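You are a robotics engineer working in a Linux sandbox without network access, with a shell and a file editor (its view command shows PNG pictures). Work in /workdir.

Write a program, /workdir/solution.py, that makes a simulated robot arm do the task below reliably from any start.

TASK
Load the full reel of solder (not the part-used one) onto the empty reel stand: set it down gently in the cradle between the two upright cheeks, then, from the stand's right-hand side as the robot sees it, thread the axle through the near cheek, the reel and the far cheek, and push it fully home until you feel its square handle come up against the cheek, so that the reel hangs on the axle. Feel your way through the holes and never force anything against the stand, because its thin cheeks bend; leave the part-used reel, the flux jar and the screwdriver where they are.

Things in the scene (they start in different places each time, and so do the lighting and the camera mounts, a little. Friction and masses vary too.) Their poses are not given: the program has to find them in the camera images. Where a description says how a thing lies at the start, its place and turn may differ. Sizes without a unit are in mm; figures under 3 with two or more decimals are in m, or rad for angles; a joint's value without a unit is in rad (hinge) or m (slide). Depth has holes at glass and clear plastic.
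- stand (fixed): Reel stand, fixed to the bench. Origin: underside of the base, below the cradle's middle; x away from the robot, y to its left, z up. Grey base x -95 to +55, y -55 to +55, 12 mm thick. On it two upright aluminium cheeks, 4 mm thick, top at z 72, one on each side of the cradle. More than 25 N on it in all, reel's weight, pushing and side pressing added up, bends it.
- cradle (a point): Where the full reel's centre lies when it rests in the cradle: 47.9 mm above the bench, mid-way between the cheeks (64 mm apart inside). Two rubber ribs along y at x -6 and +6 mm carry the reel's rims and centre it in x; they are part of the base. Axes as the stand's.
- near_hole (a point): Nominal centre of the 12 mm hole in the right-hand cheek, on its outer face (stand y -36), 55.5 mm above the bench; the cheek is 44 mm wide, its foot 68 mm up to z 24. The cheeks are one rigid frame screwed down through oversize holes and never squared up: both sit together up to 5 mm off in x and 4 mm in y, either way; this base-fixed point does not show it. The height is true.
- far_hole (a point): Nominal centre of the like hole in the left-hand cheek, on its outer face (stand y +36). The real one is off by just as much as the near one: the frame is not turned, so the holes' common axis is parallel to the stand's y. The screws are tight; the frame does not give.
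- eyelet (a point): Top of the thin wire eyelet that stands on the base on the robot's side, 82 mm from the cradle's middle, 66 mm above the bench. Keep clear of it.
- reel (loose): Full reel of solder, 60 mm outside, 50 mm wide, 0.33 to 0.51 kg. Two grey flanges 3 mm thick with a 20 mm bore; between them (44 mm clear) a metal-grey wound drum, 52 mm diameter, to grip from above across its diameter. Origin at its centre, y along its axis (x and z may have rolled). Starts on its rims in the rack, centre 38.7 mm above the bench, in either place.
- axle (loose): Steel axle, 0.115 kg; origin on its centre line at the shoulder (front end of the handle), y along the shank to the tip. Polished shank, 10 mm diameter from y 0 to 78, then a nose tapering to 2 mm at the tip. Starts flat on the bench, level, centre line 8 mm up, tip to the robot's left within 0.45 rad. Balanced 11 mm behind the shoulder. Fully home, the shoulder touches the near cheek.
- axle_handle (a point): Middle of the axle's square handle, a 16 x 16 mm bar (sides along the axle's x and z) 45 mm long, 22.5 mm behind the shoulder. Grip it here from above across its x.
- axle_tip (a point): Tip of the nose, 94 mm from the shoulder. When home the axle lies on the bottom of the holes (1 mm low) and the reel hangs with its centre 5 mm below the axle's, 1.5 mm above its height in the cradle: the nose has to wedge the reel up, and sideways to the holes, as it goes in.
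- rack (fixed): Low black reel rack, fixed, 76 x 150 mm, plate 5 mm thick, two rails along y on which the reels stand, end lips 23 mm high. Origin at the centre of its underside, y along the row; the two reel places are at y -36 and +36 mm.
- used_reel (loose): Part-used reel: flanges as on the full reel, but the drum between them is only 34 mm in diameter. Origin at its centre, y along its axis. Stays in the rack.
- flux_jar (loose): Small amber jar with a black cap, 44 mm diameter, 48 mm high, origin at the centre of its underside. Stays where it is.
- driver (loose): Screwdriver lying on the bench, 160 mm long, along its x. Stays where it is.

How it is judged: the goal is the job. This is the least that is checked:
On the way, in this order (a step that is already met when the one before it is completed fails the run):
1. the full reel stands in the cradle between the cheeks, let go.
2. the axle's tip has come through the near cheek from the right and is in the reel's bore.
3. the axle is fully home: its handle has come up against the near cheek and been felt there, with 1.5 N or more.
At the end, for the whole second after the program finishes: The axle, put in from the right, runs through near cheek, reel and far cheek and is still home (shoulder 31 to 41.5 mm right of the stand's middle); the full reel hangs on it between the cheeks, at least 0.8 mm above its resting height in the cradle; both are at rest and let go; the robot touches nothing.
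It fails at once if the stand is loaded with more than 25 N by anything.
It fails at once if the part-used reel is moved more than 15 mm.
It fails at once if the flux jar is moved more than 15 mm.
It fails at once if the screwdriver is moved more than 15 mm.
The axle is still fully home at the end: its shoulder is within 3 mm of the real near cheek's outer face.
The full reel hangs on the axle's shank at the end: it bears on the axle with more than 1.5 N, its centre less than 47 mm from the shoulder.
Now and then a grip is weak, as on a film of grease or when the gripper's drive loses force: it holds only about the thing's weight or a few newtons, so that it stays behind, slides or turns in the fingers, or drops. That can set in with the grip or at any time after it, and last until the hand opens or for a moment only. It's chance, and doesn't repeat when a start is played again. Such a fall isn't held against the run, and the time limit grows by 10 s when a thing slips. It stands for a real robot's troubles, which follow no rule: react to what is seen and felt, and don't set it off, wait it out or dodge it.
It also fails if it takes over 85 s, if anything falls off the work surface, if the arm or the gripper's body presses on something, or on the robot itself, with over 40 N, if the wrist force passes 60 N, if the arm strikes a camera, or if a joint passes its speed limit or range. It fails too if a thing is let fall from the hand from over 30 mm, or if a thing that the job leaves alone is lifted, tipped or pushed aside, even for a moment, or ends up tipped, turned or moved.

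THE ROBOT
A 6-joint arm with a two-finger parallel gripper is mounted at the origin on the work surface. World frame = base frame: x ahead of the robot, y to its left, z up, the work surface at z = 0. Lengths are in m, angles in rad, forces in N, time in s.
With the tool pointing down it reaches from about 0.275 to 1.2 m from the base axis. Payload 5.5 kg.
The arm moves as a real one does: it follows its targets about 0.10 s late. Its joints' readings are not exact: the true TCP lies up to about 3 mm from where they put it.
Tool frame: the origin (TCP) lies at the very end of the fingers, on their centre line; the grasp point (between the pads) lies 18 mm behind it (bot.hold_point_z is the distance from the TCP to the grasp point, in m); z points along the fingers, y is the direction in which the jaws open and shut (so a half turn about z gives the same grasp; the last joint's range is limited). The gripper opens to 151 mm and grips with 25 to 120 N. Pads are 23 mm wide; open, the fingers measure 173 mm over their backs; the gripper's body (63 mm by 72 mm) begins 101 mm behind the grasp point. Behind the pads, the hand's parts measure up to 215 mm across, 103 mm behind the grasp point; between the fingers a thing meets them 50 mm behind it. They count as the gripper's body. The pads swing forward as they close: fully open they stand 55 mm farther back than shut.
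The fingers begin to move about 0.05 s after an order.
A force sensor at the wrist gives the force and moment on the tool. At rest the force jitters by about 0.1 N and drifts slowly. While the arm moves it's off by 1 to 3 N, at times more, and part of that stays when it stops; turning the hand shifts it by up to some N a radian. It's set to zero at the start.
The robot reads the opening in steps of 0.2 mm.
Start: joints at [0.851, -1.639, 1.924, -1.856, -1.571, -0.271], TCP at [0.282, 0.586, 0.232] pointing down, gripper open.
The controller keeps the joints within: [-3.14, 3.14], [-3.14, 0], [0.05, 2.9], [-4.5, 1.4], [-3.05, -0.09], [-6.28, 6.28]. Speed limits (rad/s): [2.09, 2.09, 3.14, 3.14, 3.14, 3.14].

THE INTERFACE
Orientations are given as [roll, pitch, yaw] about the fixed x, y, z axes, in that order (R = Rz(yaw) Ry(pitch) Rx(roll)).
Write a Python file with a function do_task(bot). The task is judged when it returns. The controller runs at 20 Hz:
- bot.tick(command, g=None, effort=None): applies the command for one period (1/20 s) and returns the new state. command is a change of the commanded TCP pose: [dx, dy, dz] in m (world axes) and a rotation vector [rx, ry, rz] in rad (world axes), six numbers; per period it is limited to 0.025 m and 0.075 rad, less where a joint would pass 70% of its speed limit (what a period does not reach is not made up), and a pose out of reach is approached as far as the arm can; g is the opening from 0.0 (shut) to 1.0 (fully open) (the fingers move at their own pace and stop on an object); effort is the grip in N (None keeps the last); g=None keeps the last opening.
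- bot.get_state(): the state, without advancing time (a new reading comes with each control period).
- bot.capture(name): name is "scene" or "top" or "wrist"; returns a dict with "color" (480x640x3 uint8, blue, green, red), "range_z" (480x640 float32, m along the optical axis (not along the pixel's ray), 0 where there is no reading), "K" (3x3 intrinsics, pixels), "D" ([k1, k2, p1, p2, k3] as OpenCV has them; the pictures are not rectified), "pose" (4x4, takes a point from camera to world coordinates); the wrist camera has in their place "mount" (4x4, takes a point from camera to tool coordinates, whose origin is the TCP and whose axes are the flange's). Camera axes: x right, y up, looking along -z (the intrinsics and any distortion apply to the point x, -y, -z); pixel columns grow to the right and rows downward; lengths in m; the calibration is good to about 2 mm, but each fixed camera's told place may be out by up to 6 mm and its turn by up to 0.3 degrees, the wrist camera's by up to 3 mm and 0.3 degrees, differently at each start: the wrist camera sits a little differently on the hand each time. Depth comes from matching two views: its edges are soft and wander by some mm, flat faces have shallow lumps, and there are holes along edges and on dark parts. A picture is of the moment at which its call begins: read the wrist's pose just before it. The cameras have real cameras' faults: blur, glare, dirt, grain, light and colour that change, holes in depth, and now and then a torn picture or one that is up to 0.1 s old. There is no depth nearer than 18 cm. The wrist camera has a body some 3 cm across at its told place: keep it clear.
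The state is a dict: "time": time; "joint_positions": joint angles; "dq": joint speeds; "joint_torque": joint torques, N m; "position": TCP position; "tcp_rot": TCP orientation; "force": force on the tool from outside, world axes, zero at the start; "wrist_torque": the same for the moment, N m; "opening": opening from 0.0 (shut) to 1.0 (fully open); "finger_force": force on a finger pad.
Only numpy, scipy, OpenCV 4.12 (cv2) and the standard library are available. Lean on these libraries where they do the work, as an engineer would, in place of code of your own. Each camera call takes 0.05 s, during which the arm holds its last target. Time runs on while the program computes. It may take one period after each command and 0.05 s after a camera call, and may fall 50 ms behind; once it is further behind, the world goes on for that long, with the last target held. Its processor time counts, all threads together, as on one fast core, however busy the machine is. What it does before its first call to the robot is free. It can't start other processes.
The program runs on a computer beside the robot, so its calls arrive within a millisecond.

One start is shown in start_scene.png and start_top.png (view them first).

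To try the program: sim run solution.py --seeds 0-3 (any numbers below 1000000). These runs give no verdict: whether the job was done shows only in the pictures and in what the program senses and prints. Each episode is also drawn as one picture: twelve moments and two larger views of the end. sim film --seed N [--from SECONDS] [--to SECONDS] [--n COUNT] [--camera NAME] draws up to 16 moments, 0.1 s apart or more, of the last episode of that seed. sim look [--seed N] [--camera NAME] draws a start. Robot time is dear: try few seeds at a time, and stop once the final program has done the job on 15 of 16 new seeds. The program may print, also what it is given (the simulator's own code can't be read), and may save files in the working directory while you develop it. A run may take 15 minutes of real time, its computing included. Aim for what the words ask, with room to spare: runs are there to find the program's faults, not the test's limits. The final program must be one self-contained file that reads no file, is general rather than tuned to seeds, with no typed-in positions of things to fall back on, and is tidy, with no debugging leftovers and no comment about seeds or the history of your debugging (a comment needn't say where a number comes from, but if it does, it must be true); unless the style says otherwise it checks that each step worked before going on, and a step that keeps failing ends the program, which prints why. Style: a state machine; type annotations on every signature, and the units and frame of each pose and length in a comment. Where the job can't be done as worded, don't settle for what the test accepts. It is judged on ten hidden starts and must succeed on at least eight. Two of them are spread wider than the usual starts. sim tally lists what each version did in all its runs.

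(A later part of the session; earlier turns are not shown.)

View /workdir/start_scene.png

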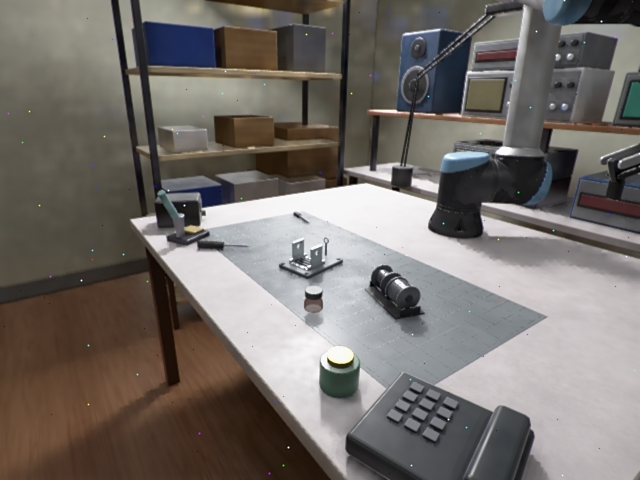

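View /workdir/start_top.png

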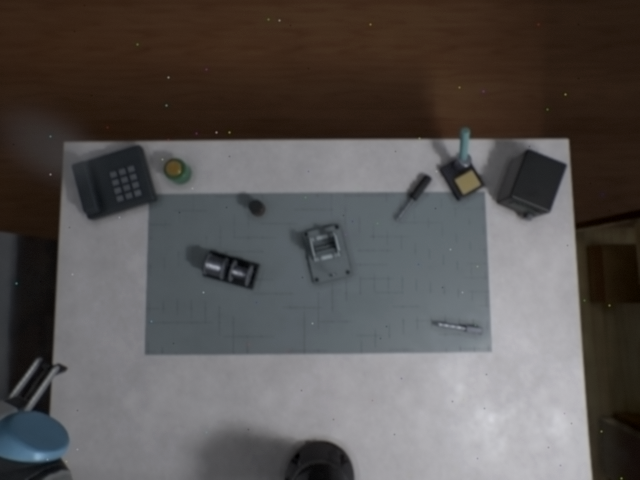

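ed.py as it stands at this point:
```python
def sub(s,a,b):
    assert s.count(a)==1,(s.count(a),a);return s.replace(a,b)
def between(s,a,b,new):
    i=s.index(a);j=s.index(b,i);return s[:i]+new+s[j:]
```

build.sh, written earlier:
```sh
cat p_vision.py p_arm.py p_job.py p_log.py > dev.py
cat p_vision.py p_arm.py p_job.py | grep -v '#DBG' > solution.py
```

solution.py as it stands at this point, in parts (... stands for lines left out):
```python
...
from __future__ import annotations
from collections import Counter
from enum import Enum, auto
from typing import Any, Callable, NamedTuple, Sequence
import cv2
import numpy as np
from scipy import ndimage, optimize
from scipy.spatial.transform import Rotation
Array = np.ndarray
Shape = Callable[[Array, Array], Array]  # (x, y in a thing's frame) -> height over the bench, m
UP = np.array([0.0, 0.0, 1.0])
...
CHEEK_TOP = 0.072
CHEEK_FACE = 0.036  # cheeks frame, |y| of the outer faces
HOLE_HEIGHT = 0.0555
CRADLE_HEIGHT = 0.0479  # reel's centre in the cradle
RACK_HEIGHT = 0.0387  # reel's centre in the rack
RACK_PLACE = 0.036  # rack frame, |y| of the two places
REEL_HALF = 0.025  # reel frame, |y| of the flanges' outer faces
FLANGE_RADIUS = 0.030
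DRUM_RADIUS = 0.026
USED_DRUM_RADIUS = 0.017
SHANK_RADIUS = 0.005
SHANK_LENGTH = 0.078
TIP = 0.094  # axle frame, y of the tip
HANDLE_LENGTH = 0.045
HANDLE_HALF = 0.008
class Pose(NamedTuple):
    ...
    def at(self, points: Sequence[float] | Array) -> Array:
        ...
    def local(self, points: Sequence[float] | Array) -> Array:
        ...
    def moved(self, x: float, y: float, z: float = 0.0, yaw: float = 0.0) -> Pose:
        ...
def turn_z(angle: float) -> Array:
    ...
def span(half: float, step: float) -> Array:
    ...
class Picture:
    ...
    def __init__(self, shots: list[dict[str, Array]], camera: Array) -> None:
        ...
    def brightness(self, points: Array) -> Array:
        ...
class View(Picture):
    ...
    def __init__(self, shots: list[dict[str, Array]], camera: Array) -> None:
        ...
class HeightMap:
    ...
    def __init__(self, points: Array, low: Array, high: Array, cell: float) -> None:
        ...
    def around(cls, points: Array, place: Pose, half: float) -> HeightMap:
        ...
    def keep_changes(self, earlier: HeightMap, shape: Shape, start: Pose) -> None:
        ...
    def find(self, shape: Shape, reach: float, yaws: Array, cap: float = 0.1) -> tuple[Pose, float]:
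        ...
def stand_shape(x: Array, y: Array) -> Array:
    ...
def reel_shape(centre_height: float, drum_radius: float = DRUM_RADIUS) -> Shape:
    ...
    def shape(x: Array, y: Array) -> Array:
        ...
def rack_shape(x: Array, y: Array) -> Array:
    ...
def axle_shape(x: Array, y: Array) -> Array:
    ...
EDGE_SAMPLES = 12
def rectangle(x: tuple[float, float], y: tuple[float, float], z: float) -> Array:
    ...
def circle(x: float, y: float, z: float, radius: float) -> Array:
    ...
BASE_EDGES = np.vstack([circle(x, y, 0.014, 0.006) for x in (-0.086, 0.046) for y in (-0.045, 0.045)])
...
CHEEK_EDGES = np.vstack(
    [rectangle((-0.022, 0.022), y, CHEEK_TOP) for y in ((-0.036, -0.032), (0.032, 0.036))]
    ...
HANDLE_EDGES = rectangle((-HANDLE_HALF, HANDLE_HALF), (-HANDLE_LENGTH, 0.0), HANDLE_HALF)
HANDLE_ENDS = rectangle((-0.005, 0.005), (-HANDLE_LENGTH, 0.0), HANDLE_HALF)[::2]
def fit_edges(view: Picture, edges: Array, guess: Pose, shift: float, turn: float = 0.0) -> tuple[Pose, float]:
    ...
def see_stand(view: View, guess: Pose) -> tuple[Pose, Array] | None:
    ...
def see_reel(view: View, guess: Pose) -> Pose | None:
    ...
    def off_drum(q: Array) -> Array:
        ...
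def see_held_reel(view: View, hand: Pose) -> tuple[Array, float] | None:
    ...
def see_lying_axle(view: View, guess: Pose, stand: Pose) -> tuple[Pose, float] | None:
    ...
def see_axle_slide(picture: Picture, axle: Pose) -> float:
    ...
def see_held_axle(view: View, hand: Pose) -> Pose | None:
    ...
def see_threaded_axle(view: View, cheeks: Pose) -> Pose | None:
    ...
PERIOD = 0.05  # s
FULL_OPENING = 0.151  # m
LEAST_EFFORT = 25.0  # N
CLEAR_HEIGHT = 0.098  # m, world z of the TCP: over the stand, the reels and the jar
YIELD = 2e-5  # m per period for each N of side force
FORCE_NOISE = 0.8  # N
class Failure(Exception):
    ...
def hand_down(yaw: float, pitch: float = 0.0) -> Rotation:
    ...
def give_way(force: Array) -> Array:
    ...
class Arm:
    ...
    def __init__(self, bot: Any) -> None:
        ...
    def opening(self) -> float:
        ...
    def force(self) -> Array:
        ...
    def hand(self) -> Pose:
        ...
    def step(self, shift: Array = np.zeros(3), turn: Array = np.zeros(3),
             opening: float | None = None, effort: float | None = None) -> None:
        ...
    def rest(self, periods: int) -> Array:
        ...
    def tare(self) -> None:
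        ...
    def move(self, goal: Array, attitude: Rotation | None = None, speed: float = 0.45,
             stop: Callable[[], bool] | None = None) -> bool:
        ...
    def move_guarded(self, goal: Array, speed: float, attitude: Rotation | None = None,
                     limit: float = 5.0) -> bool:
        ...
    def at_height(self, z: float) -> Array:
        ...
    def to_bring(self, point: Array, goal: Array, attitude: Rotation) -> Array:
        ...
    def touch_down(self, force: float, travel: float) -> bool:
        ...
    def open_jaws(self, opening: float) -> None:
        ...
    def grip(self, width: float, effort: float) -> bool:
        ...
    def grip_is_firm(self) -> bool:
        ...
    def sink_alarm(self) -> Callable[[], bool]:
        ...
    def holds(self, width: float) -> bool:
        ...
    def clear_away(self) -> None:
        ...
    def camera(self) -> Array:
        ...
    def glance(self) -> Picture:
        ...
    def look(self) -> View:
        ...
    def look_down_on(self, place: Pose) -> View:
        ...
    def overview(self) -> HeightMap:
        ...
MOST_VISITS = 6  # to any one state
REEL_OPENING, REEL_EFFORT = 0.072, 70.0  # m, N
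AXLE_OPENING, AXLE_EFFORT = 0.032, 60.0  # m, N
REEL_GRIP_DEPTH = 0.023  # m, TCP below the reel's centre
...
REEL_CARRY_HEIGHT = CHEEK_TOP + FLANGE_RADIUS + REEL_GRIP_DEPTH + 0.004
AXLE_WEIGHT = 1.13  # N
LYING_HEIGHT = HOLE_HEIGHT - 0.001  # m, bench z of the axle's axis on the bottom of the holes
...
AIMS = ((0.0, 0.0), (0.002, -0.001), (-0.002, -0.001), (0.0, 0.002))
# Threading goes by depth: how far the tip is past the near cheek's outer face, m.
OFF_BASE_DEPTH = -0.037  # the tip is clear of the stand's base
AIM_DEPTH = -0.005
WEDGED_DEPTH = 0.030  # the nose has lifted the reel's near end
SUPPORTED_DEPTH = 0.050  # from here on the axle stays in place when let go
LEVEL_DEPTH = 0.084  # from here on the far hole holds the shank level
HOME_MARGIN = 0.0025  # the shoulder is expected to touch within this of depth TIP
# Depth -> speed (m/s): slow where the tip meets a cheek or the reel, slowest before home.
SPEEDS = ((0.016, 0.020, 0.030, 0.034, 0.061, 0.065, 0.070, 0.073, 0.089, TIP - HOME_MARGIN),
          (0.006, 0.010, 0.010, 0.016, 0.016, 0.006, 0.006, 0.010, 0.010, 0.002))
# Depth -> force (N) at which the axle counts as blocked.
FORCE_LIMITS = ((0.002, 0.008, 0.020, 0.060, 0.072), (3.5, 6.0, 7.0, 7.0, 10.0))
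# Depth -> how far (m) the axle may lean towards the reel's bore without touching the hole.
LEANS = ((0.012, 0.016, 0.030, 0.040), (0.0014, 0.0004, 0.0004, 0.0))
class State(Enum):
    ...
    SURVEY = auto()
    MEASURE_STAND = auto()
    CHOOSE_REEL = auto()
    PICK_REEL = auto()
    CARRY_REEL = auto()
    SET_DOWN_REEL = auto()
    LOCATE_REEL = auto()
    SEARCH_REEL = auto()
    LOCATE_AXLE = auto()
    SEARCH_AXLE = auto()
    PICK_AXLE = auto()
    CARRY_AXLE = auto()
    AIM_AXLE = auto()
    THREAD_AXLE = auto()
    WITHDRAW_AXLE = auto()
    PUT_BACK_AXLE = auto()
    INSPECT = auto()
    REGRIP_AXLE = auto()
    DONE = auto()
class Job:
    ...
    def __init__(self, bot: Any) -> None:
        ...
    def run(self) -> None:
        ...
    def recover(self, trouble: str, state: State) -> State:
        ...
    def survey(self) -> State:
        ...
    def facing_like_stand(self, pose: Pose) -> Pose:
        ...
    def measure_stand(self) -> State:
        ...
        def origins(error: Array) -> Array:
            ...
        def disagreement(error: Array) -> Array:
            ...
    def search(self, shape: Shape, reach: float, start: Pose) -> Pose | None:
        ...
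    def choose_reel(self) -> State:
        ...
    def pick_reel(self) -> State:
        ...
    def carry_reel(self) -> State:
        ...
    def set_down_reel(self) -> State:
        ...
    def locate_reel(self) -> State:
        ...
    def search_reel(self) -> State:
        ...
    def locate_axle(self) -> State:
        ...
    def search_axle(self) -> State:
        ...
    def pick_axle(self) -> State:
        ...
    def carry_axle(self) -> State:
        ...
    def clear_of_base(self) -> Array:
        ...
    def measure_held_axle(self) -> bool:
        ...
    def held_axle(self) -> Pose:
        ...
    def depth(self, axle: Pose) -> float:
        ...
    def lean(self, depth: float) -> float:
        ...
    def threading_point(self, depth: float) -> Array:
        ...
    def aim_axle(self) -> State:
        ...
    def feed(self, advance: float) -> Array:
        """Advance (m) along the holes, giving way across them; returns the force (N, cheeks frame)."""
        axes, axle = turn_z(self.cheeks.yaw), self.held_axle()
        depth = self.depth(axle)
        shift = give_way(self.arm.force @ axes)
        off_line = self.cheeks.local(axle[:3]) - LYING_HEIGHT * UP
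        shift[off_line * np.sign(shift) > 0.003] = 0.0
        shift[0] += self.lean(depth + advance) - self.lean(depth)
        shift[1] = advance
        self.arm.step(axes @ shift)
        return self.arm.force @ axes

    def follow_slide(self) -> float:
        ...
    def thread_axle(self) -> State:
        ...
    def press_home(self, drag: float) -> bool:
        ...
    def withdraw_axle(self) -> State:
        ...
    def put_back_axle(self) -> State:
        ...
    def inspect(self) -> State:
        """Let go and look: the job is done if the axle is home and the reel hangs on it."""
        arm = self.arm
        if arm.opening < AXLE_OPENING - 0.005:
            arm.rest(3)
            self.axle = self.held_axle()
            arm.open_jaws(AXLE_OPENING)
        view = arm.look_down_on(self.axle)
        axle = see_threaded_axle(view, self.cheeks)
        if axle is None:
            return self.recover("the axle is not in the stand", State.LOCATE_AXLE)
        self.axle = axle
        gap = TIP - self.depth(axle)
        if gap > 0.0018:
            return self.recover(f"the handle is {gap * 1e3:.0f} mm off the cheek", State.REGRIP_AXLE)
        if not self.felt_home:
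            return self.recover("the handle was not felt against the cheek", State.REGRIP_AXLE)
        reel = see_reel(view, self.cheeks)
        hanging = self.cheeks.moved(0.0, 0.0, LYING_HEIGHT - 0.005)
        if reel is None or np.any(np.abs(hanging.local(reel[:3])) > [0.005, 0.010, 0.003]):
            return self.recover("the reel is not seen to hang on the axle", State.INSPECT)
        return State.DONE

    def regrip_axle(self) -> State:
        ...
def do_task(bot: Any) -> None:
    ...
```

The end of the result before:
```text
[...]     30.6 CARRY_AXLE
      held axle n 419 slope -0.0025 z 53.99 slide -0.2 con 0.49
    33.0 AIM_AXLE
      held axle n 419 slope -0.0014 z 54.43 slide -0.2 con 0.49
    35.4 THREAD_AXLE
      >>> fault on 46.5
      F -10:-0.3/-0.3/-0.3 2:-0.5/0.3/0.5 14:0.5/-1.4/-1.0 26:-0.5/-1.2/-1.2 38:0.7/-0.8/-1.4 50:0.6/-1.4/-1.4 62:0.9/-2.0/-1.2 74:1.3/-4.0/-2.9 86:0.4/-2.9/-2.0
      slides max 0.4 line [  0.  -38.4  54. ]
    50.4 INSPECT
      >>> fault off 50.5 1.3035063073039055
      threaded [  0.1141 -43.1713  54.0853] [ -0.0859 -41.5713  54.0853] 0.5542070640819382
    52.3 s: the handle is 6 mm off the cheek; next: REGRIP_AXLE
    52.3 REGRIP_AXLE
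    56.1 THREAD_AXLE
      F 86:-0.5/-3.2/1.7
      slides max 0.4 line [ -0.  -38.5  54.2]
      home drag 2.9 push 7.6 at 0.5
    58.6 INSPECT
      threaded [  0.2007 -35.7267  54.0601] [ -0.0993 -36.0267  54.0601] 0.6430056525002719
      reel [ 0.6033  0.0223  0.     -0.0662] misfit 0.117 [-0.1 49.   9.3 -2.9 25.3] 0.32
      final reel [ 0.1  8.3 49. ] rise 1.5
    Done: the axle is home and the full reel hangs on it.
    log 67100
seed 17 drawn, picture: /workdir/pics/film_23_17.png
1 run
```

```bash
cd /workdir; python3 - <<'E'
from ed import *
s=open('p_job.py').read()
s=sub(s,"np.sign(shift) > 0.003] = 0.0","np.sign(shift) > MOST_YIELD] = 0.0")
s=sub(s,"# Depth -> speed","MOST_YIELD = (0.008, np.inf, 0.003)  # m, cheeks frame: how far off the holes' line it may be led\n# Depth -> speed")
s=sub(s,"        return State.DONE\n",'''        print(f"The handle is {gap * 1e3:.1f} mm off the cheek; "
              f"the reel has risen {(reel.z - self.reel.z) * 1e3:.1f} mm from the cradle.")
        return State.DONE
''')
open('p_job.py','w').write(s)
E
sh build.sh; awk 'length>104{print FILENAME": "FNR": "length}' solution.py; wc -l solution.py; sed -n '/^# -* moving and feeling/,$p' solution.py | head -330
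```

```bash
cd /workdir; sed -n '/^# -* moving and feeling/,$p' solution.py | tail -n +331
```

```text
solution.py: 237: 111
solution.py: 320: 106
solution.py: 969: 105
1059 solution.py
# ---------------------------------------------------------------- moving and feeling

PERIOD = 0.05  # s
FULL_OPENING = 0.151  # m
LEAST_EFFORT = 25.0  # N
CLEAR_HEIGHT = 0.098  # m, world z of the TCP: over the stand, the reels and the jar
YIELD = 2e-5  # m per period for each N of side force
FORCE_NOISE = 0.8  # N


class Failure(Exception):
    """The job cannot go on; the message says why."""


def hand_down(yaw: float, pitch: float = 0.0) -> Rotation:
    """Tool -> world, jaws across a thing whose y axis has this yaw and rises by pitch (rad)."""
    return Rotation.from_euler("xyz", [np.pi, -pitch, yaw + np.pi / 2])


def give_way(force: Array) -> Array:
    """The shift (m) for one period that eases a contact force (N), in the force's axes."""
    return np.clip(YIELD * (force - np.clip(force, -FORCE_NOISE, FORCE_NOISE)), -1.5e-4, 1.5e-4)


class Arm:
    """Cartesian moves, the gripper, the force sensor and the cameras."""

    def __init__(self, bot: Any) -> None:
        self.bot = bot
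        self.state = bot.get_state()
        self.target = np.array(self.state["position"])  # commanded TCP; m, world
        self.attitude = Rotation.from_euler("xyz", self.state["tcp_rot"])  # commanded tool -> world
        self.mount = np.array(bot.capture("wrist")["mount"])  # camera -> tool; m
        self.bench_z = 0.0  # as the wrist camera last saw it; m, world
        self.zero = np.zeros(3)  # force reading that counts as no contact; N, world
        self.effort = LEAST_EFFORT  # of the last grip; N

    @property
    def opening(self) -> float:
        """The gap between the pads (m); it reads low when the fingers flex under a grip."""
        return self.state["opening"] * FULL_OPENING

    @property
    def force(self) -> Array:
        """The force on the tool since the last tare; N, world."""
        return self.state["force"] - self.zero

    @property
    def hand(self) -> Pose:
        """A level frame at the TCP, its y along the held thing's."""
        ahead = self.attitude.apply([1.0, 0.0, 0.0])
        return Pose(*(self.state["position"] - self.bench_z * UP), np.arctan2(-ahead[0], ahead[1]))

    def step(self, shift: Array = np.zeros(3), turn: Array = np.zeros(3),
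             opening: float | None = None, effort: float | None = None) -> None:
        """One period: shift (m, world), turn (rotation vector, rad, world), jaws (m, N)."""
        self.target = self.target + shift
        self.attitude = Rotation.from_rotvec(turn) * self.attitude
        jaws = None if opening is None else opening / FULL_OPENING
        self.state = self.bot.tick([*shift, *turn], jaws, effort)

    def rest(self, periods: int) -> Array:
        """Stand still; returns the mean force (N, world)."""
        total = np.zeros(3)
        for _ in range(periods):
            self.step()
            total += self.force
        return total / periods

    def tare(self) -> None:
        """Take the present force as no contact."""
        self.zero = self.zero + self.rest(5)

    def move(self, goal: Array, attitude: Rotation | None = None, speed: float = 0.45,
             stop: Callable[[], bool] | None = None) -> bool:
        """Straight to goal (m, world) at up to speed (m/s); False if stop() ended it early."""
        shift = goal - self.target
        turn = np.zeros(3) if attitude is None else (attitude * self.attitude.inv()).as_rotvec()
        way, angle = np.linalg.norm(shift), np.linalg.norm(turn)
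        for_speed = max(np.pi / 2 * way / speed, angle + 2.2 * way)
        for_acceleration = max(2.0 * np.sqrt(way), 0.9 * np.sqrt(angle))
        phase = np.linspace(0.0, np.pi, int(max(for_speed, for_acceleration) / PERIOD) + 2)
        for share in np.diff(-np.cos(phase) / 2):
            self.step(share * shift, share * turn)
            if stop is not None and stop():
                self.rest(4)
                return False
        self.rest(3)
        if np.linalg.norm(self.state["position"] - goal) > 0.004:
            raise Failure("the arm did not reach its goal")
        return True

    def move_guarded(self, goal: Array, speed: float, attitude: Rotation | None = None,
                     limit: float = 5.0) -> bool:
        """As move(); False if it met a force over limit (N) that was still there at rest."""
        while not self.move(goal, attitude, speed, lambda: np.linalg.norm(self.force) > limit):
            if np.linalg.norm(self.rest(2)) > 0.7 * limit:
                return False
        return True

    def at_height(self, z: float) -> Array:
        """The present target at another height; m, world."""
        return np.r_[self.target[:2], z]

    def to_bring(self, point: Array, goal: Array, attitude: Rotation) -> Array:
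        """The TCP (m, world) that, at attitude, puts a held point at goal (both m, bench)."""
        lever = (attitude * self.attitude.inv()).apply(point - self.hand[:3])
        return goal - lever + self.bench_z * UP

    def touch_down(self, force: float, travel: float) -> bool:
        """Sink slowly until pushed up with force (N); False if nothing is met within travel (m)."""
        floor = self.target[2] - travel
        while self.target[2] > floor:
            self.step(-0.0025 * PERIOD * UP)
            if self.force[2] > force and self.rest(2)[2] > force:
                return True
        return False

    def open_jaws(self, opening: float) -> None:
        """Bring the fingers to opening (m)."""
        for _ in range(40):
            self.step(opening=opening)
            if abs(self.opening - opening) < 0.002:
                return
        raise Failure("the fingers did not open")

    def grip(self, width: float, effort: float) -> bool:
        """Close softly on a thing of this width (m), then squeeze (N); a weak grip is taken anew.

        The pads swing downwards as they close, so the hand gives way upwards.
        Returns False, with the hand open, if no firm grip came of it.
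        """
        self.tare()
        self.effort, start = effort, self.target
        closing = [(opening, LEAST_EFFORT) for opening in width + np.arange(0.004, -0.003, -0.0007)]
        squeezing = [(0.0, squeeze) for squeeze in np.linspace(LEAST_EFFORT, effort, 6)]
        for _ in range(3):
            for opening, squeeze in closing + squeezing + [(0.0, effort)] * 5:
                self.step(give_way(self.force) * UP, opening=opening, effort=squeeze)
            if self.holds(width) and self.grip_is_firm():
                return True
            self.open_jaws(width + 0.016)
            self.move(start)
        return False

    def grip_is_firm(self) -> bool:
        """Whether the pads press with something like the effort of the last grip."""
        return self.state["finger_force"] > 0.5 * self.effort

    def sink_alarm(self) -> Callable[[], bool]:
        """A test for the load sinking from now on: the fingers flex more as it nears their ends."""
        opening = self.opening
        return lambda: self.opening < opening - 0.0005

    def holds(self, width: float) -> bool:
        """Whether the closed fingers are kept apart by a thing of about this width (m)."""
        return 0.45 * width < self.opening < width + 0.003

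    def clear_away(self) -> None:
        """Rise straight up with the empty hand, and start to open it fully."""
        if self.target[2] < CLEAR_HEIGHT - 0.001:
            self.move(self.at_height(CLEAR_HEIGHT))
        self.step(opening=FULL_OPENING)

    def camera(self) -> Array:
        """4x4, wrist camera -> world; m."""
        tool = np.eye(4)
        tool[:3, :3] = Rotation.from_euler("xyz", self.state["tcp_rot"]).as_matrix()
        tool[:3, 3] = self.state["position"]
        return tool @ self.mount

    def glance(self) -> Picture:
        """One quick picture from the wrist camera."""
        camera = self.camera()
        camera[2, 3] -= self.bench_z
        return Picture([self.bot.capture("wrist")], camera)

    def look(self) -> View:
        """What the wrist camera sees with the arm at rest."""
        self.rest(3)
        view = View([self.bot.capture("wrist") for _ in range(3)], self.camera())
        self.bench_z = view.bench_z
        return view

    def look_down_on(self, place: Pose) -> View:
        """Look with the hand open and the wrist camera straight above place."""
        self.clear_away()
        x, y, _ = place.at([0.0, -self.mount[0, 3], 0.0])
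        self.move(np.array([x, y, CLEAR_HEIGHT]), hand_down(place.yaw))
        self.open_jaws(FULL_OPENING)
        return self.look()

    def overview(self) -> HeightMap:
        """The bench in front of the robot, as the top camera sees it."""
        shots = [self.bot.capture("top") for _ in range(5)]
        points = View(shots, shots[0]["pose"]).points
        return HeightMap(points, np.array([0.15, -0.75]), np.array([1.0, 0.75]), 0.004)


# ---------------------------------------------------------------- the job

MOST_VISITS = 6  # to any one state
REEL_OPENING, REEL_EFFORT = 0.072, 70.0  # m, N
AXLE_OPENING, AXLE_EFFORT = 0.032, 60.0  # m, N
REEL_GRIP_DEPTH = 0.023  # m, TCP below the reel's centre
# Bench z of the carried reel's centre (m): it clears the cheeks even if it sinks to the fingertips.
REEL_CARRY_HEIGHT = CHEEK_TOP + FLANGE_RADIUS + REEL_GRIP_DEPTH + 0.004
AXLE_WEIGHT = 1.13  # N
LYING_HEIGHT = HOLE_HEIGHT - 0.001  # m, bench z of the axle's axis on the bottom of the holes
# Where the tip is aimed at each try: x and z from the lying position; m, cheeks frame.
AIMS = ((0.0, 0.0), (0.002, -0.001), (-0.002, -0.001), (0.0, 0.002))

# Threading goes by depth: how far the tip is past the near cheek's outer face, m.
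OFF_BASE_DEPTH = -0.037  # the tip is clear of the stand's base
AIM_DEPTH = -0.005
WEDGED_DEPTH = 0.030  # the nose has lifted the reel's near end
SUPPORTED_DEPTH = 0.050  # from here on the axle stays in place when let go
LEVEL_DEPTH = 0.084  # from here on the far hole holds the shank level
HOME_MARGIN = 0.0025  # the shoulder is expected to touch within this of depth TIP
MOST_YIELD = (0.008, np.inf, 0.003)  # m, cheeks frame: how far off the holes' line it may be led
# Depth -> speed (m/s): slow where the tip meets a cheek or the reel, slowest before home.
SPEEDS = ((0.016, 0.020, 0.030, 0.034, 0.061, 0.065, 0.070, 0.073, 0.089, TIP - HOME_MARGIN),
          (0.006, 0.010, 0.010, 0.016, 0.016, 0.006, 0.006, 0.010, 0.010, 0.002))
# Depth -> force (N) at which the axle counts as blocked.
FORCE_LIMITS = ((0.002, 0.008, 0.020, 0.060, 0.072), (3.5, 6.0, 7.0, 7.0, 10.0))
# Depth -> how far (m) the axle may lean towards the reel's bore without touching the hole.
LEANS = ((0.012, 0.016, 0.030, 0.040), (0.0014, 0.0004, 0.0004, 0.0))


class State(Enum):
    """Each state is carried out by the method of Job with its name, which returns the next."""
    SURVEY = auto()
    MEASURE_STAND = auto()
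    CHOOSE_REEL = auto()
    PICK_REEL = auto()
    CARRY_REEL = auto()
    SET_DOWN_REEL = auto()
    LOCATE_REEL = auto()
    SEARCH_REEL = auto()
    LOCATE_AXLE = auto()
    SEARCH_AXLE = auto()
    PICK_AXLE = auto()
    CARRY_AXLE = auto()
    AIM_AXLE = auto()
    THREAD_AXLE = auto()
    WITHDRAW_AXLE = auto()
    PUT_BACK_AXLE = auto()
    INSPECT = auto()
    REGRIP_AXLE = auto()
    DONE = auto()


class Job:
    """The state machine, and what it has found out. All poses: m and rad, bench frame."""

    first_map: HeightMap  # the bench before anything was moved
    stand: Pose
    cheeks: Pose
    rack: Pose
    reel: Pose  # where last seen or expected
    reel_start: Pose
    reel_view: View  # the view in which it was last seen
    axle: Pose  # where last seen or expected when not held
    axle_start: Pose
    axle_rise: float  # of the lying axle towards its tip; rad
    shoulder: Array  # the held axle's origin; m, frame Arm.hand

    def __init__(self, bot: Any) -> None:
        self.arm = Arm(bot)
        self.pick_z: float | None = None  # TCP for a grip just above the bench; m, world
        self.misses = 0  # times the axle was blocked on entering
        self.felt_home = False

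    def run(self) -> None:
        """Go from state to state until the job is done; raises Failure if it cannot be."""
        state, visits = State.SURVEY, Counter()
        while state is not State.DONE:
            visits[state] += 1
            if visits[state] > MOST_VISITS:
                raise Failure(f"{state.name} was tried {MOST_VISITS} times without success")
            state = getattr(self, state.name.lower())()

    def recover(self, trouble: str, state: State) -> State:
        """Report a trouble and hand on the state that deals with it."""
        print(f"{self.arm.state['time']:.1f} s: {trouble}; next: {state.name}")
        return state

    # ---- finding things

    def survey(self) -> State:
        """Find the stand, the rack and the axle roughly."""
        self.first_map = self.arm.overview()
        self.stand, stand_misfit = self.first_map.find(stand_shape, 0.12, span(0.9, 0.05), 0.025)
        self.rack, rack_misfit = self.first_map.find(rack_shape, 0.09, span(np.pi, 0.07))
        self.axle, axle_misfit = self.first_map.find(axle_shape, 0.105, span(0.9, 0.05))
        if max(stand_misfit, rack_misfit, axle_misfit) > 0.45:
            return self.recover("the stand, the rack or the axle is not in sight", State.SURVEY)
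        self.rack = self.facing_like_stand(self.rack)
        self.axle_start = self.axle
        return State.MEASURE_STAND

    def facing_like_stand(self, pose: Pose) -> Pose:
        """The pose or its half turn, whichever is nearer to the stand's turn."""
        turn = (pose.yaw - self.stand.yaw + np.pi / 2) % np.pi - np.pi / 2
        return pose._replace(yaw=self.stand.yaw + turn)

    def measure_stand(self) -> State:
        """Measure base and cheeks from three places, and correct the camera's mount so they agree."""
        sightings, offsets = [], []
        for along, turn in ((0.0, -1.2), (-0.02, 0.0), (0.07, 0.0)):  # m and rad, stand frame
            view = self.arm.look_down_on(self.stand.moved(0.0, along, yaw=turn))
            seen = see_stand(view, self.stand)
            if seen is None:
                return self.recover("the stand was not recognised", State.MEASURE_STAND)
            self.stand, offset = seen
            sightings.append((self.stand, view.eye, self.arm.attitude))
            offsets.append(offset)

        def origins(error: Array) -> Array:
            """The stand's origins (m, bench) with the mount moved in tool x, y (m) and turned (rad)."""
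            return np.array([eye + attitude.apply([*error[:2], 0.0])
                             + turn_z(-error[2]) @ (stand[:3] - eye)
                             for stand, eye, attitude in sightings])

        def disagreement(error: Array) -> Array:
            """The scatter of the origins (m), and a weak pull of the turn towards zero."""
            return np.r_[(origins(error) - origins(error).mean(axis=0)).ravel(), 0.03 * error[2]]

        fit = optimize.least_squares(disagreement, np.zeros(3), method="lm")
        if np.abs(fit.fun).max() > 0.001 or np.ptp(offsets, axis=0).max() > 0.0025:
```

```text
            return self.recover("the views of the stand disagree", State.MEASURE_STAND)
        self.arm.mount[:2, 3] += fit.x[:2]
        self.arm.mount[:3, :3] = turn_z(fit.x[2]) @ self.arm.mount[:3, :3]
        yaw = np.mean([stand.yaw for stand, _, _ in sightings]) - fit.x[2]
        self.stand = Pose(*origins(fit.x).mean(axis=0), yaw)
        self.cheeks = self.stand.moved(*np.median(offsets, axis=0))
        return State.CHOOSE_REEL

    def search(self, shape: Shape, reach: float, start: Pose) -> Pose | None:
        """Draw the arm out of the top camera's way and look within its reach for a lost thing."""
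        self.arm.clear_away()
        self.arm.step(opening=AXLE_OPENING)
        self.arm.move(np.array([0.33, self.arm.target[1], 0.2]), hand_down(0.0))
        bench = self.arm.overview()
        bench.keep_changes(self.first_map, shape, start)
        pose, misfit = bench.find(shape, reach, span(np.pi, 0.07))
        return pose if misfit < 0.45 and 0.32 < np.hypot(pose.x, pose.y) < 1.05 else None

    # ---- the reel

    def choose_reel(self) -> State:
        """Tell the full reel from the part-used one by the size of its drum."""
        self.reel_view = self.arm.look_down_on(self.rack)
        seen = [see_reel(self.reel_view, self.rack.moved(0.0, y)) for y in (-RACK_PLACE, RACK_PLACE)]
        full = [reel for reel in seen if reel is not None]
        if len(full) != 1:
            return self.recover(f"the rack shows {len(full)} full reels", State.CHOOSE_REEL)
        self.reel = self.reel_start = full[0]
        return State.PICK_REEL

    def pick_reel(self) -> State:
        """Grip the drum, lift it a little and check that its weight is in the hand."""
        arm, reel = self.arm, self.reel
        p = reel.local(self.reel_view.points)
        beside = p[(np.abs(np.abs(p[:, 0]) - 0.043) < 0.008) & (np.abs(p[:, 1]) < 0.015), 2]
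        room = -np.percentile(beside, 95) - 0.003 if len(beside) > 30 else REEL_GRIP_DEPTH
        if room < 0.012:
            return self.recover("there is no room for the fingers beside the reel", State.LOCATE_REEL)
        grip = reel.at([0.0, 0.0, -min(room, REEL_GRIP_DEPTH)])
        arm.step(opening=REEL_OPENING)
        arm.move(np.r_[grip[:2], CLEAR_HEIGHT], hand_down(reel.yaw))
        arm.tare()
        if not arm.move_guarded(grip, 0.12):
            return self.recover("the fingers met something beside the reel", State.LOCATE_REEL)
        if arm.grip(2 * DRUM_RADIUS, REEL_EFFORT):
            sinking, gripped_at = arm.sink_alarm(), arm.target
            arm.move(gripped_at + 0.008 * UP)
            if arm.rest(3)[2] < -2.0 and arm.grip_is_firm() and not sinking():
                return State.CARRY_REEL
            arm.move_guarded(gripped_at, 0.008, limit=7.0)
        arm.open_jaws(REEL_OPENING)
        return self.recover("the grip on the reel did not hold", State.LOCATE_REEL)

    def carry_reel(self) -> State:
        """Take the reel up and over the cradle, or back down if the grip gives way at once."""
        arm = self.arm
        sinking = arm.sink_alarm()
        height = arm.target[2] + REEL_CARRY_HEIGHT - self.reel.z
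        if not arm.move(arm.at_height(height), stop=lambda: sinking() or not arm.grip_is_firm()):
            return self.recover("the grip on the reel gave way on lifting", State.SET_DOWN_REEL)
        # Between the cheeks, but with both rims well on the ribs.
        middle = np.clip(self.stand.local(self.cheeks[:3])[1], -0.003, 0.002)
        self.reel = self.stand.moved(0.0, middle, CRADLE_HEIGHT)
        if not arm.move(np.r_[self.reel[:2], height], hand_down(self.stand.yaw),
                        stop=lambda: not arm.holds(2 * DRUM_RADIUS)):
            return self.recover("the reel slipped out of the hand", State.SEARCH_REEL)
        return State.SET_DOWN_REEL

    def set_down_reel(self) -> State:
        """See how the reel lies in the hand, lower it until it is borne at self.reel, and let go."""
        arm = self.arm
        sinking = arm.sink_alarm()
        seen = see_held_reel(arm.look(), arm.hand)
        if not arm.holds(2 * DRUM_RADIUS):
            arm.open_jaws(REEL_OPENING)
            return self.recover("the reel slipped out of the hand", State.LOCATE_REEL)
        if seen is None:
            return self.recover("the reel does not show in the hand", State.SET_DOWN_REEL)
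        centre, pitch = seen
        arm.tare()
        if centre[2] > CHEEK_TOP + FLANGE_RADIUS:
            tilt = pitch if abs(pitch) > 0.04 else 0.0
            level = Rotation.from_rotvec(-tilt * turn_z(self.reel.yaw)[:, 0]) * arm.attitude
            arm.move(arm.to_bring(centre, np.r_[self.reel[:2], centre[2]], level), level)
        drop = centre[2] - self.reel.z
        if drop > 0.001:
            hover = arm.target - (drop - 0.002) * UP
            low = hover[2] + REEL_GRIP_DEPTH + 0.003  # below this a sunken reel could strike
            if not arm.move(hover, speed=0.09,
                            stop=lambda: arm.force[2] > 5.0 or (arm.target[2] < low and sinking())):
                arm.move(arm.target + 0.004 * UP)
                return self.recover("the reel sank or touched on the way down", State.SET_DOWN_REEL)
            arm.tare()
            if not arm.touch_down(1.5, 0.007):
                return self.recover("nothing was felt under the reel", State.SET_DOWN_REEL)
        arm.open_jaws(REEL_OPENING)
        return State.LOCATE_REEL

    def locate_reel(self) -> State:
        """Look where the reel is expected: go on if it is in the cradle, else pick it up again."""
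        self.reel_view = self.arm.look_down_on(self.reel)
        reel = see_reel(self.reel_view, self.reel)
        if reel is None:
            return self.recover("the reel is not where it was expected", State.SEARCH_REEL)
        self.reel = reel
        if np.all(np.abs(self.stand.local(reel[:3]) - CRADLE_HEIGHT * UP) < [0.004, 0.013, 0.003]):
            return State.LOCATE_AXLE
        again = see_reel(self.arm.look(), reel)
        if again is None or abs(reel.local(again[:3])[0]) > 0.001:
            return self.recover("the reel is still rolling", State.LOCATE_REEL)
        return State.PICK_REEL

    def search_reel(self) -> State:
        """Find a reel that has fallen."""
        reel = self.search(reel_shape(FLANGE_RADIUS + 0.003), 0.052, self.reel_start)
        if reel is None:
            return self.recover("no full reel is seen on its rims within reach", State.SEARCH_REEL)
        self.reel = self.facing_like_stand(reel)
        return State.LOCATE_REEL

    # ---- the axle

    def locate_axle(self) -> State:
        """Measure the axle on the bench."""
        view = self.arm.look_down_on(self.axle.moved(0.0, 0.035))
        seen = see_lying_axle(view, self.axle, self.stand)
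        if seen is None:
            return self.recover("the axle is not where it was expected", State.SEARCH_AXLE)
        self.axle, self.axle_rise = seen
        return State.PICK_AXLE

    def search_axle(self) -> State:
        """Find an axle that has fallen."""
        axle = self.search(axle_shape, 0.105, self.axle_start)
        if axle is None:
            return self.recover("the axle is not seen within reach", State.SEARCH_AXLE)
        self.axle = axle
        return State.LOCATE_AXLE

    def pick_axle(self) -> State:
        """Feel for the bench, grip the handle just above it and lift it a little."""
        arm = self.arm
        handle = self.axle.at([0.0, -HANDLE_LENGTH / 2, 0.0])
        raised = max(handle[2] - HANDLE_HALF, 0.0)
        arm.step(opening=AXLE_OPENING)
        arm.move(np.r_[handle[:2], CLEAR_HEIGHT], hand_down(self.axle.yaw, self.axle_rise))
        arm.tare()
        if not arm.move_guarded(arm.at_height(0.0035 + raised), 0.15):
            return self.recover("the fingers met something beside the axle", State.LOCATE_AXLE)
        if self.pick_z is None:
            arm.tare()
            if not arm.touch_down(1.2, 0.010 + raised):
                return self.recover("the bench was not felt", State.LOCATE_AXLE)
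            self.pick_z = arm.state["position"][2] + 0.0028
        arm.move(arm.at_height(self.pick_z + raised))
        if not arm.grip(2 * HANDLE_HALF, AXLE_EFFORT):
            return self.recover("the grip on the axle did not hold", State.LOCATE_AXLE)
        self.shoulder = arm.hand.local(self.axle[:3])
        arm.move(arm.target + turn_z(self.axle.yaw) @ [0.0, -0.004, 0.015], hand_down(self.axle.yaw))
        if not self.measure_held_axle():
            return self.recover("the axle did not come up well held", State.PUT_BACK_AXLE)
        return State.CARRY_AXLE

    def carry_axle(self) -> State:
        """Take the axle to the right of the stand, in line with the holes."""
        arm = self.arm
        arm.move(self.clear_of_base() + (LYING_HEIGHT - self.held_axle().z) * UP)
        arrived = arm.move(self.threading_point(OFF_BASE_DEPTH), hand_down(self.cheeks.yaw), 0.3,
                           stop=lambda: not (arm.holds(2 * HANDLE_HALF) and arm.grip_is_firm()))
        if not (arrived and self.measure_held_axle()):
            return self.recover("the grip on the axle gave way in carrying", State.PUT_BACK_AXLE)
        return State.AIM_AXLE

    def clear_of_base(self) -> Array:
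        """The present target (m, world), drawn back as needed to get the axle's tip off the base."""
        too_near = max(self.depth(self.held_axle()) - OFF_BASE_DEPTH, 0.0)
        return self.arm.target - too_near * turn_z(self.cheeks.yaw)[:, 1]

    def measure_held_axle(self) -> bool:
        """See where the axle lies in the hand; False if it is gone or lies badly."""
        axle = see_held_axle(self.arm.look(), self.arm.hand)
        if axle is None or not self.arm.grip_is_firm():
            return False
        self.shoulder = self.arm.hand.local(axle[:3])
        return True

    def held_axle(self) -> Pose:
        """Where the held axle is now."""
        return self.arm.hand.moved(*self.shoulder)

    def depth(self, axle: Pose) -> float:
        """How far (m) this axle's tip is past the near cheek's outer face."""
        return self.cheeks.local(axle[:3])[1] + TIP + CHEEK_FACE

    def lean(self, depth: float) -> float:
        """The offset towards the cradle (m, cheeks x) that helps the tip into the reel's bore."""
        cradle = self.cheeks.local(self.stand[:3])[0]
        return np.clip(cradle / 0.005, -1.0, 1.0) * np.interp(depth, *LEANS)

    def threading_point(self, depth: float) -> Array:
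        """The TCP (m, world) that aims the held axle at the near hole from this depth (m)."""
        x, z = AIMS[self.misses % len(AIMS)]
        shoulder = np.array([x + self.lean(depth), depth - TIP - CHEEK_FACE, LYING_HEIGHT + z])
        return self.cheeks.at(shoulder - self.shoulder) + self.arm.bench_z * UP

    def aim_axle(self) -> State:
        """Bring the tip up to the near hole, and check once more that the axle is level."""
        arm = self.arm
        arm.tare()
        if not (arm.move_guarded(self.threading_point(AIM_DEPTH), 0.05) and self.measure_held_axle()):
            return self.recover("the axle slipped in front of the hole", State.PUT_BACK_AXLE)
        arm.move(self.threading_point(AIM_DEPTH))
        arm.tare()
        return State.THREAD_AXLE

    def feed(self, advance: float) -> Array:
        """Advance (m) along the holes, giving way across them; returns the force (N, cheeks frame)."""
        axes, axle = turn_z(self.cheeks.yaw), self.held_axle()
        depth = self.depth(axle)
        shift = give_way(self.arm.force @ axes)
        off_line = self.cheeks.local(axle[:3]) - LYING_HEIGHT * UP
        shift[off_line * np.sign(shift) > MOST_YIELD] = 0.0
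        shift[0] += self.lean(depth + advance) - self.lean(depth)
        shift[1] = advance
        self.arm.step(axes @ shift)
        return self.arm.force @ axes

    def follow_slide(self) -> float:
        """See how far (m) the axle has slid forwards in the fingers, and take note of it."""
        slides = []
        for _ in range(2):
            slides.append(see_axle_slide(self.arm.glance(), self.held_axle()))
            if abs(slides[-1]) < 0.0012 or np.ptp(slides) > 0.0015:
                return 0.0
        self.shoulder[1] += slides[-1]
        return slides[-1]

    def thread_axle(self) -> State:
        """Feed the axle in by feel until its handle comes up against the cheek."""
        arm = self.arm
        force, slid, drags = np.zeros(3), 0.0, []  # N, cheeks frame; m; N
        self.felt_home = False
        for period in range(round(30.0 / PERIOD)):
            depth = self.depth(self.held_axle())
            if depth > TIP - HOME_MARGIN and period > 6:
                self.felt_home = self.press_home(float(np.median(drags[-10:])))
                return State.INSPECT
            spare = np.interp(depth, *FORCE_LIMITS) - np.linalg.norm(force)
            way_out = State.INSPECT if depth > SUPPORTED_DEPTH else State.WITHDRAW_AXLE
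            if spare < 0.0:
                self.feed(-0.002)
                self.misses += 1
                return self.recover(f"the axle is blocked {depth * 1e3:.0f} mm in", way_out)
            if not arm.holds(2 * HANDLE_HALF):
                return self.recover("the axle has left the fingers", State.INSPECT)
            # With the nose in the hole it is safest to go on to where the axle can be let go.
            if not arm.grip_is_firm() and not 0.003 < depth <= SUPPORTED_DEPTH:
                return self.recover("the grip on the axle has gone weak", way_out)
            # Near home the cheek hides the handle's front end from the camera.
            if period % 8 == 7 and depth < TIP - 0.008:
                slid -= self.follow_slide()
            if abs(slid) > (0.007 if WEDGED_DEPTH < depth <= SUPPORTED_DEPTH else 0.003):
                return self.recover("the axle slides in the fingers", way_out)
            force = self.feed(np.interp(depth, *SPEEDS) * np.clip(spare / 3.0, 0.2, 1.0) * PERIOD)
            drags.append(-force[1])
        raise Failure("the axle goes in too slowly")

    def press_home(self, drag: float) -> bool:
        """Creep on until the push rises well over the sliding drag (N) and stays there."""
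        ahead = turn_z(self.cheeks.yaw)[:, 1]
        for _ in range(round(2.5 * HOME_MARGIN / (0.002 * PERIOD))):
            if -self.feed(0.002 * PERIOD)[1] > drag + 3.0 and -self.arm.rest(8) @ ahead > drag + 2.5:
                return True
        return False

    def withdraw_axle(self) -> State:
        """Draw the axle back out of the near hole, to aim or grip it anew."""
        slid = 0.0  # m
        for period in range(round(8.0 / PERIOD)):
            if self.depth(self.held_axle()) < AIM_DEPTH:
                well_held = abs(self.shoulder[1] - HANDLE_LENGTH / 2) < 0.004 and self.arm.grip_is_firm()
                return State.AIM_AXLE if well_held else State.PUT_BACK_AXLE
            if period % 8 == 7:
                slid += self.follow_slide()
            force = self.feed(-0.012 * PERIOD)
            if slid > 0.012 or np.linalg.norm(force) > 12.0 or not self.arm.holds(2 * HANDLE_HALF):
                break
        return self.recover("the axle does not come back out", State.INSPECT)

    def put_back_axle(self) -> State:
        """Lay a badly held axle down where it first lay; the bench levels it in a light grip."""
        arm = self.arm
        if arm.opening < 0.004:
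            return self.recover("the hand is empty", State.SEARCH_AXLE)
        if self.held_axle().z > 0.035:
            arm.move(self.clear_of_base(), speed=0.1)
            x, y, _ = self.axle_start.at(-self.shoulder)
            arm.move(np.array([x, y, arm.target[2]]), hand_down(self.axle_start.yaw), 0.25)
        arm.step(effort=LEAST_EFFORT)
        arm.tare()
        if arm.move_guarded(arm.at_height(self.pick_z + 0.007), 0.05, limit=10.0):
            arm.move_guarded(arm.at_height(self.pick_z + 0.002), 0.008, limit=10.0)
        self.axle = self.held_axle()
        arm.open_jaws(AXLE_OPENING)
        return State.LOCATE_AXLE

    def inspect(self) -> State:
        """Let go and look: the job is done if the axle is home and the reel hangs on it."""
        arm = self.arm
        if arm.opening < AXLE_OPENING - 0.005:
            arm.rest(3)
            self.axle = self.held_axle()
            arm.open_jaws(AXLE_OPENING)
        view = arm.look_down_on(self.axle)
        axle = see_threaded_axle(view, self.cheeks)
        if axle is None:
            return self.recover("the axle is not in the stand", State.LOCATE_AXLE)
        self.axle = axle
        gap = TIP - self.depth(axle)
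        if gap > 0.0018:
            return self.recover(f"the handle is {gap * 1e3:.0f} mm off the cheek", State.REGRIP_AXLE)
        if not self.felt_home:
            return self.recover("the handle was not felt against the cheek", State.REGRIP_AXLE)
        reel = see_reel(view, self.cheeks)
        hanging = self.cheeks.moved(0.0, 0.0, LYING_HEIGHT - 0.005)
        if reel is None or np.any(np.abs(hanging.local(reel[:3])) > [0.005, 0.010, 0.003]):
            return self.recover("the reel is not seen to hang on the axle", State.INSPECT)
        print(f"The handle is {gap * 1e3:.1f} mm off the cheek; "
              f"the reel has risen {(reel.z - self.reel.z) * 1e3:.1f} mm from the cradle.")
        return State.DONE

    def regrip_axle(self) -> State:
        """Take a new grip on the axle where it sticks in the stand, and level it."""
        arm = self.arm
        _, y, z = self.cheeks.local(self.axle.at([0.0, -HANDLE_LENGTH / 2, 0.0]))
        handle = levelled = self.cheeks.at([0.0, y, z])
        rise = 0.0  # rad
        if self.depth(self.axle) < LEVEL_DEPTH:
            out, sag = -y - CHEEK_FACE, LYING_HEIGHT - z
            rise = np.arctan2(sag, out)
            levelled = self.cheeks.at([0.0, -CHEEK_FACE - np.hypot(sag, out), LYING_HEIGHT])
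        arm.step(opening=AXLE_OPENING)
        arm.move(np.r_[handle[:2], CLEAR_HEIGHT], hand_down(self.cheeks.yaw, rise))
        arm.open_jaws(AXLE_OPENING)
        arm.tare()
        if not (arm.move_guarded(arm.at_height(self.pick_z + z - HANDLE_HALF), 0.09)
                and arm.grip(2 * HANDLE_HALF, AXLE_EFFORT)):
            return self.recover("the handle could not be gripped", State.INSPECT)
        arm.zero = arm.zero - AXLE_WEIGHT * UP
        upright = hand_down(self.cheeks.yaw)
        if not arm.move_guarded(arm.to_bring(handle, levelled, upright), 0.025, upright, 8.0):
            arm.open_jaws(AXLE_OPENING)
            return self.recover("the axle binds on being levelled", State.INSPECT)
        self.shoulder = arm.hand.local(levelled) + [0.0, HANDLE_LENGTH / 2, 0.0]
        if self.depth(self.axle) < LEVEL_DEPTH:
            self.follow_slide()
        # A run-up is needed to tell the sliding drag from the touch of the cheek.
        overrun = self.depth(self.held_axle()) - (TIP - 2.5 * HOME_MARGIN)
        for _ in range(int(overrun / 0.0003)):
            self.feed(-0.0003)
        return State.THREAD_AXLE


def do_task(bot: Any) -> None:
    """Hang the full reel on the stand, or say why that could not be done."""
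    try:
        Job(bot).run()
    except Failure as failure:
        print(f"Stopped: {failure}.")
    else:
        print("Done: the axle is home and the full reel hangs on it.")
```

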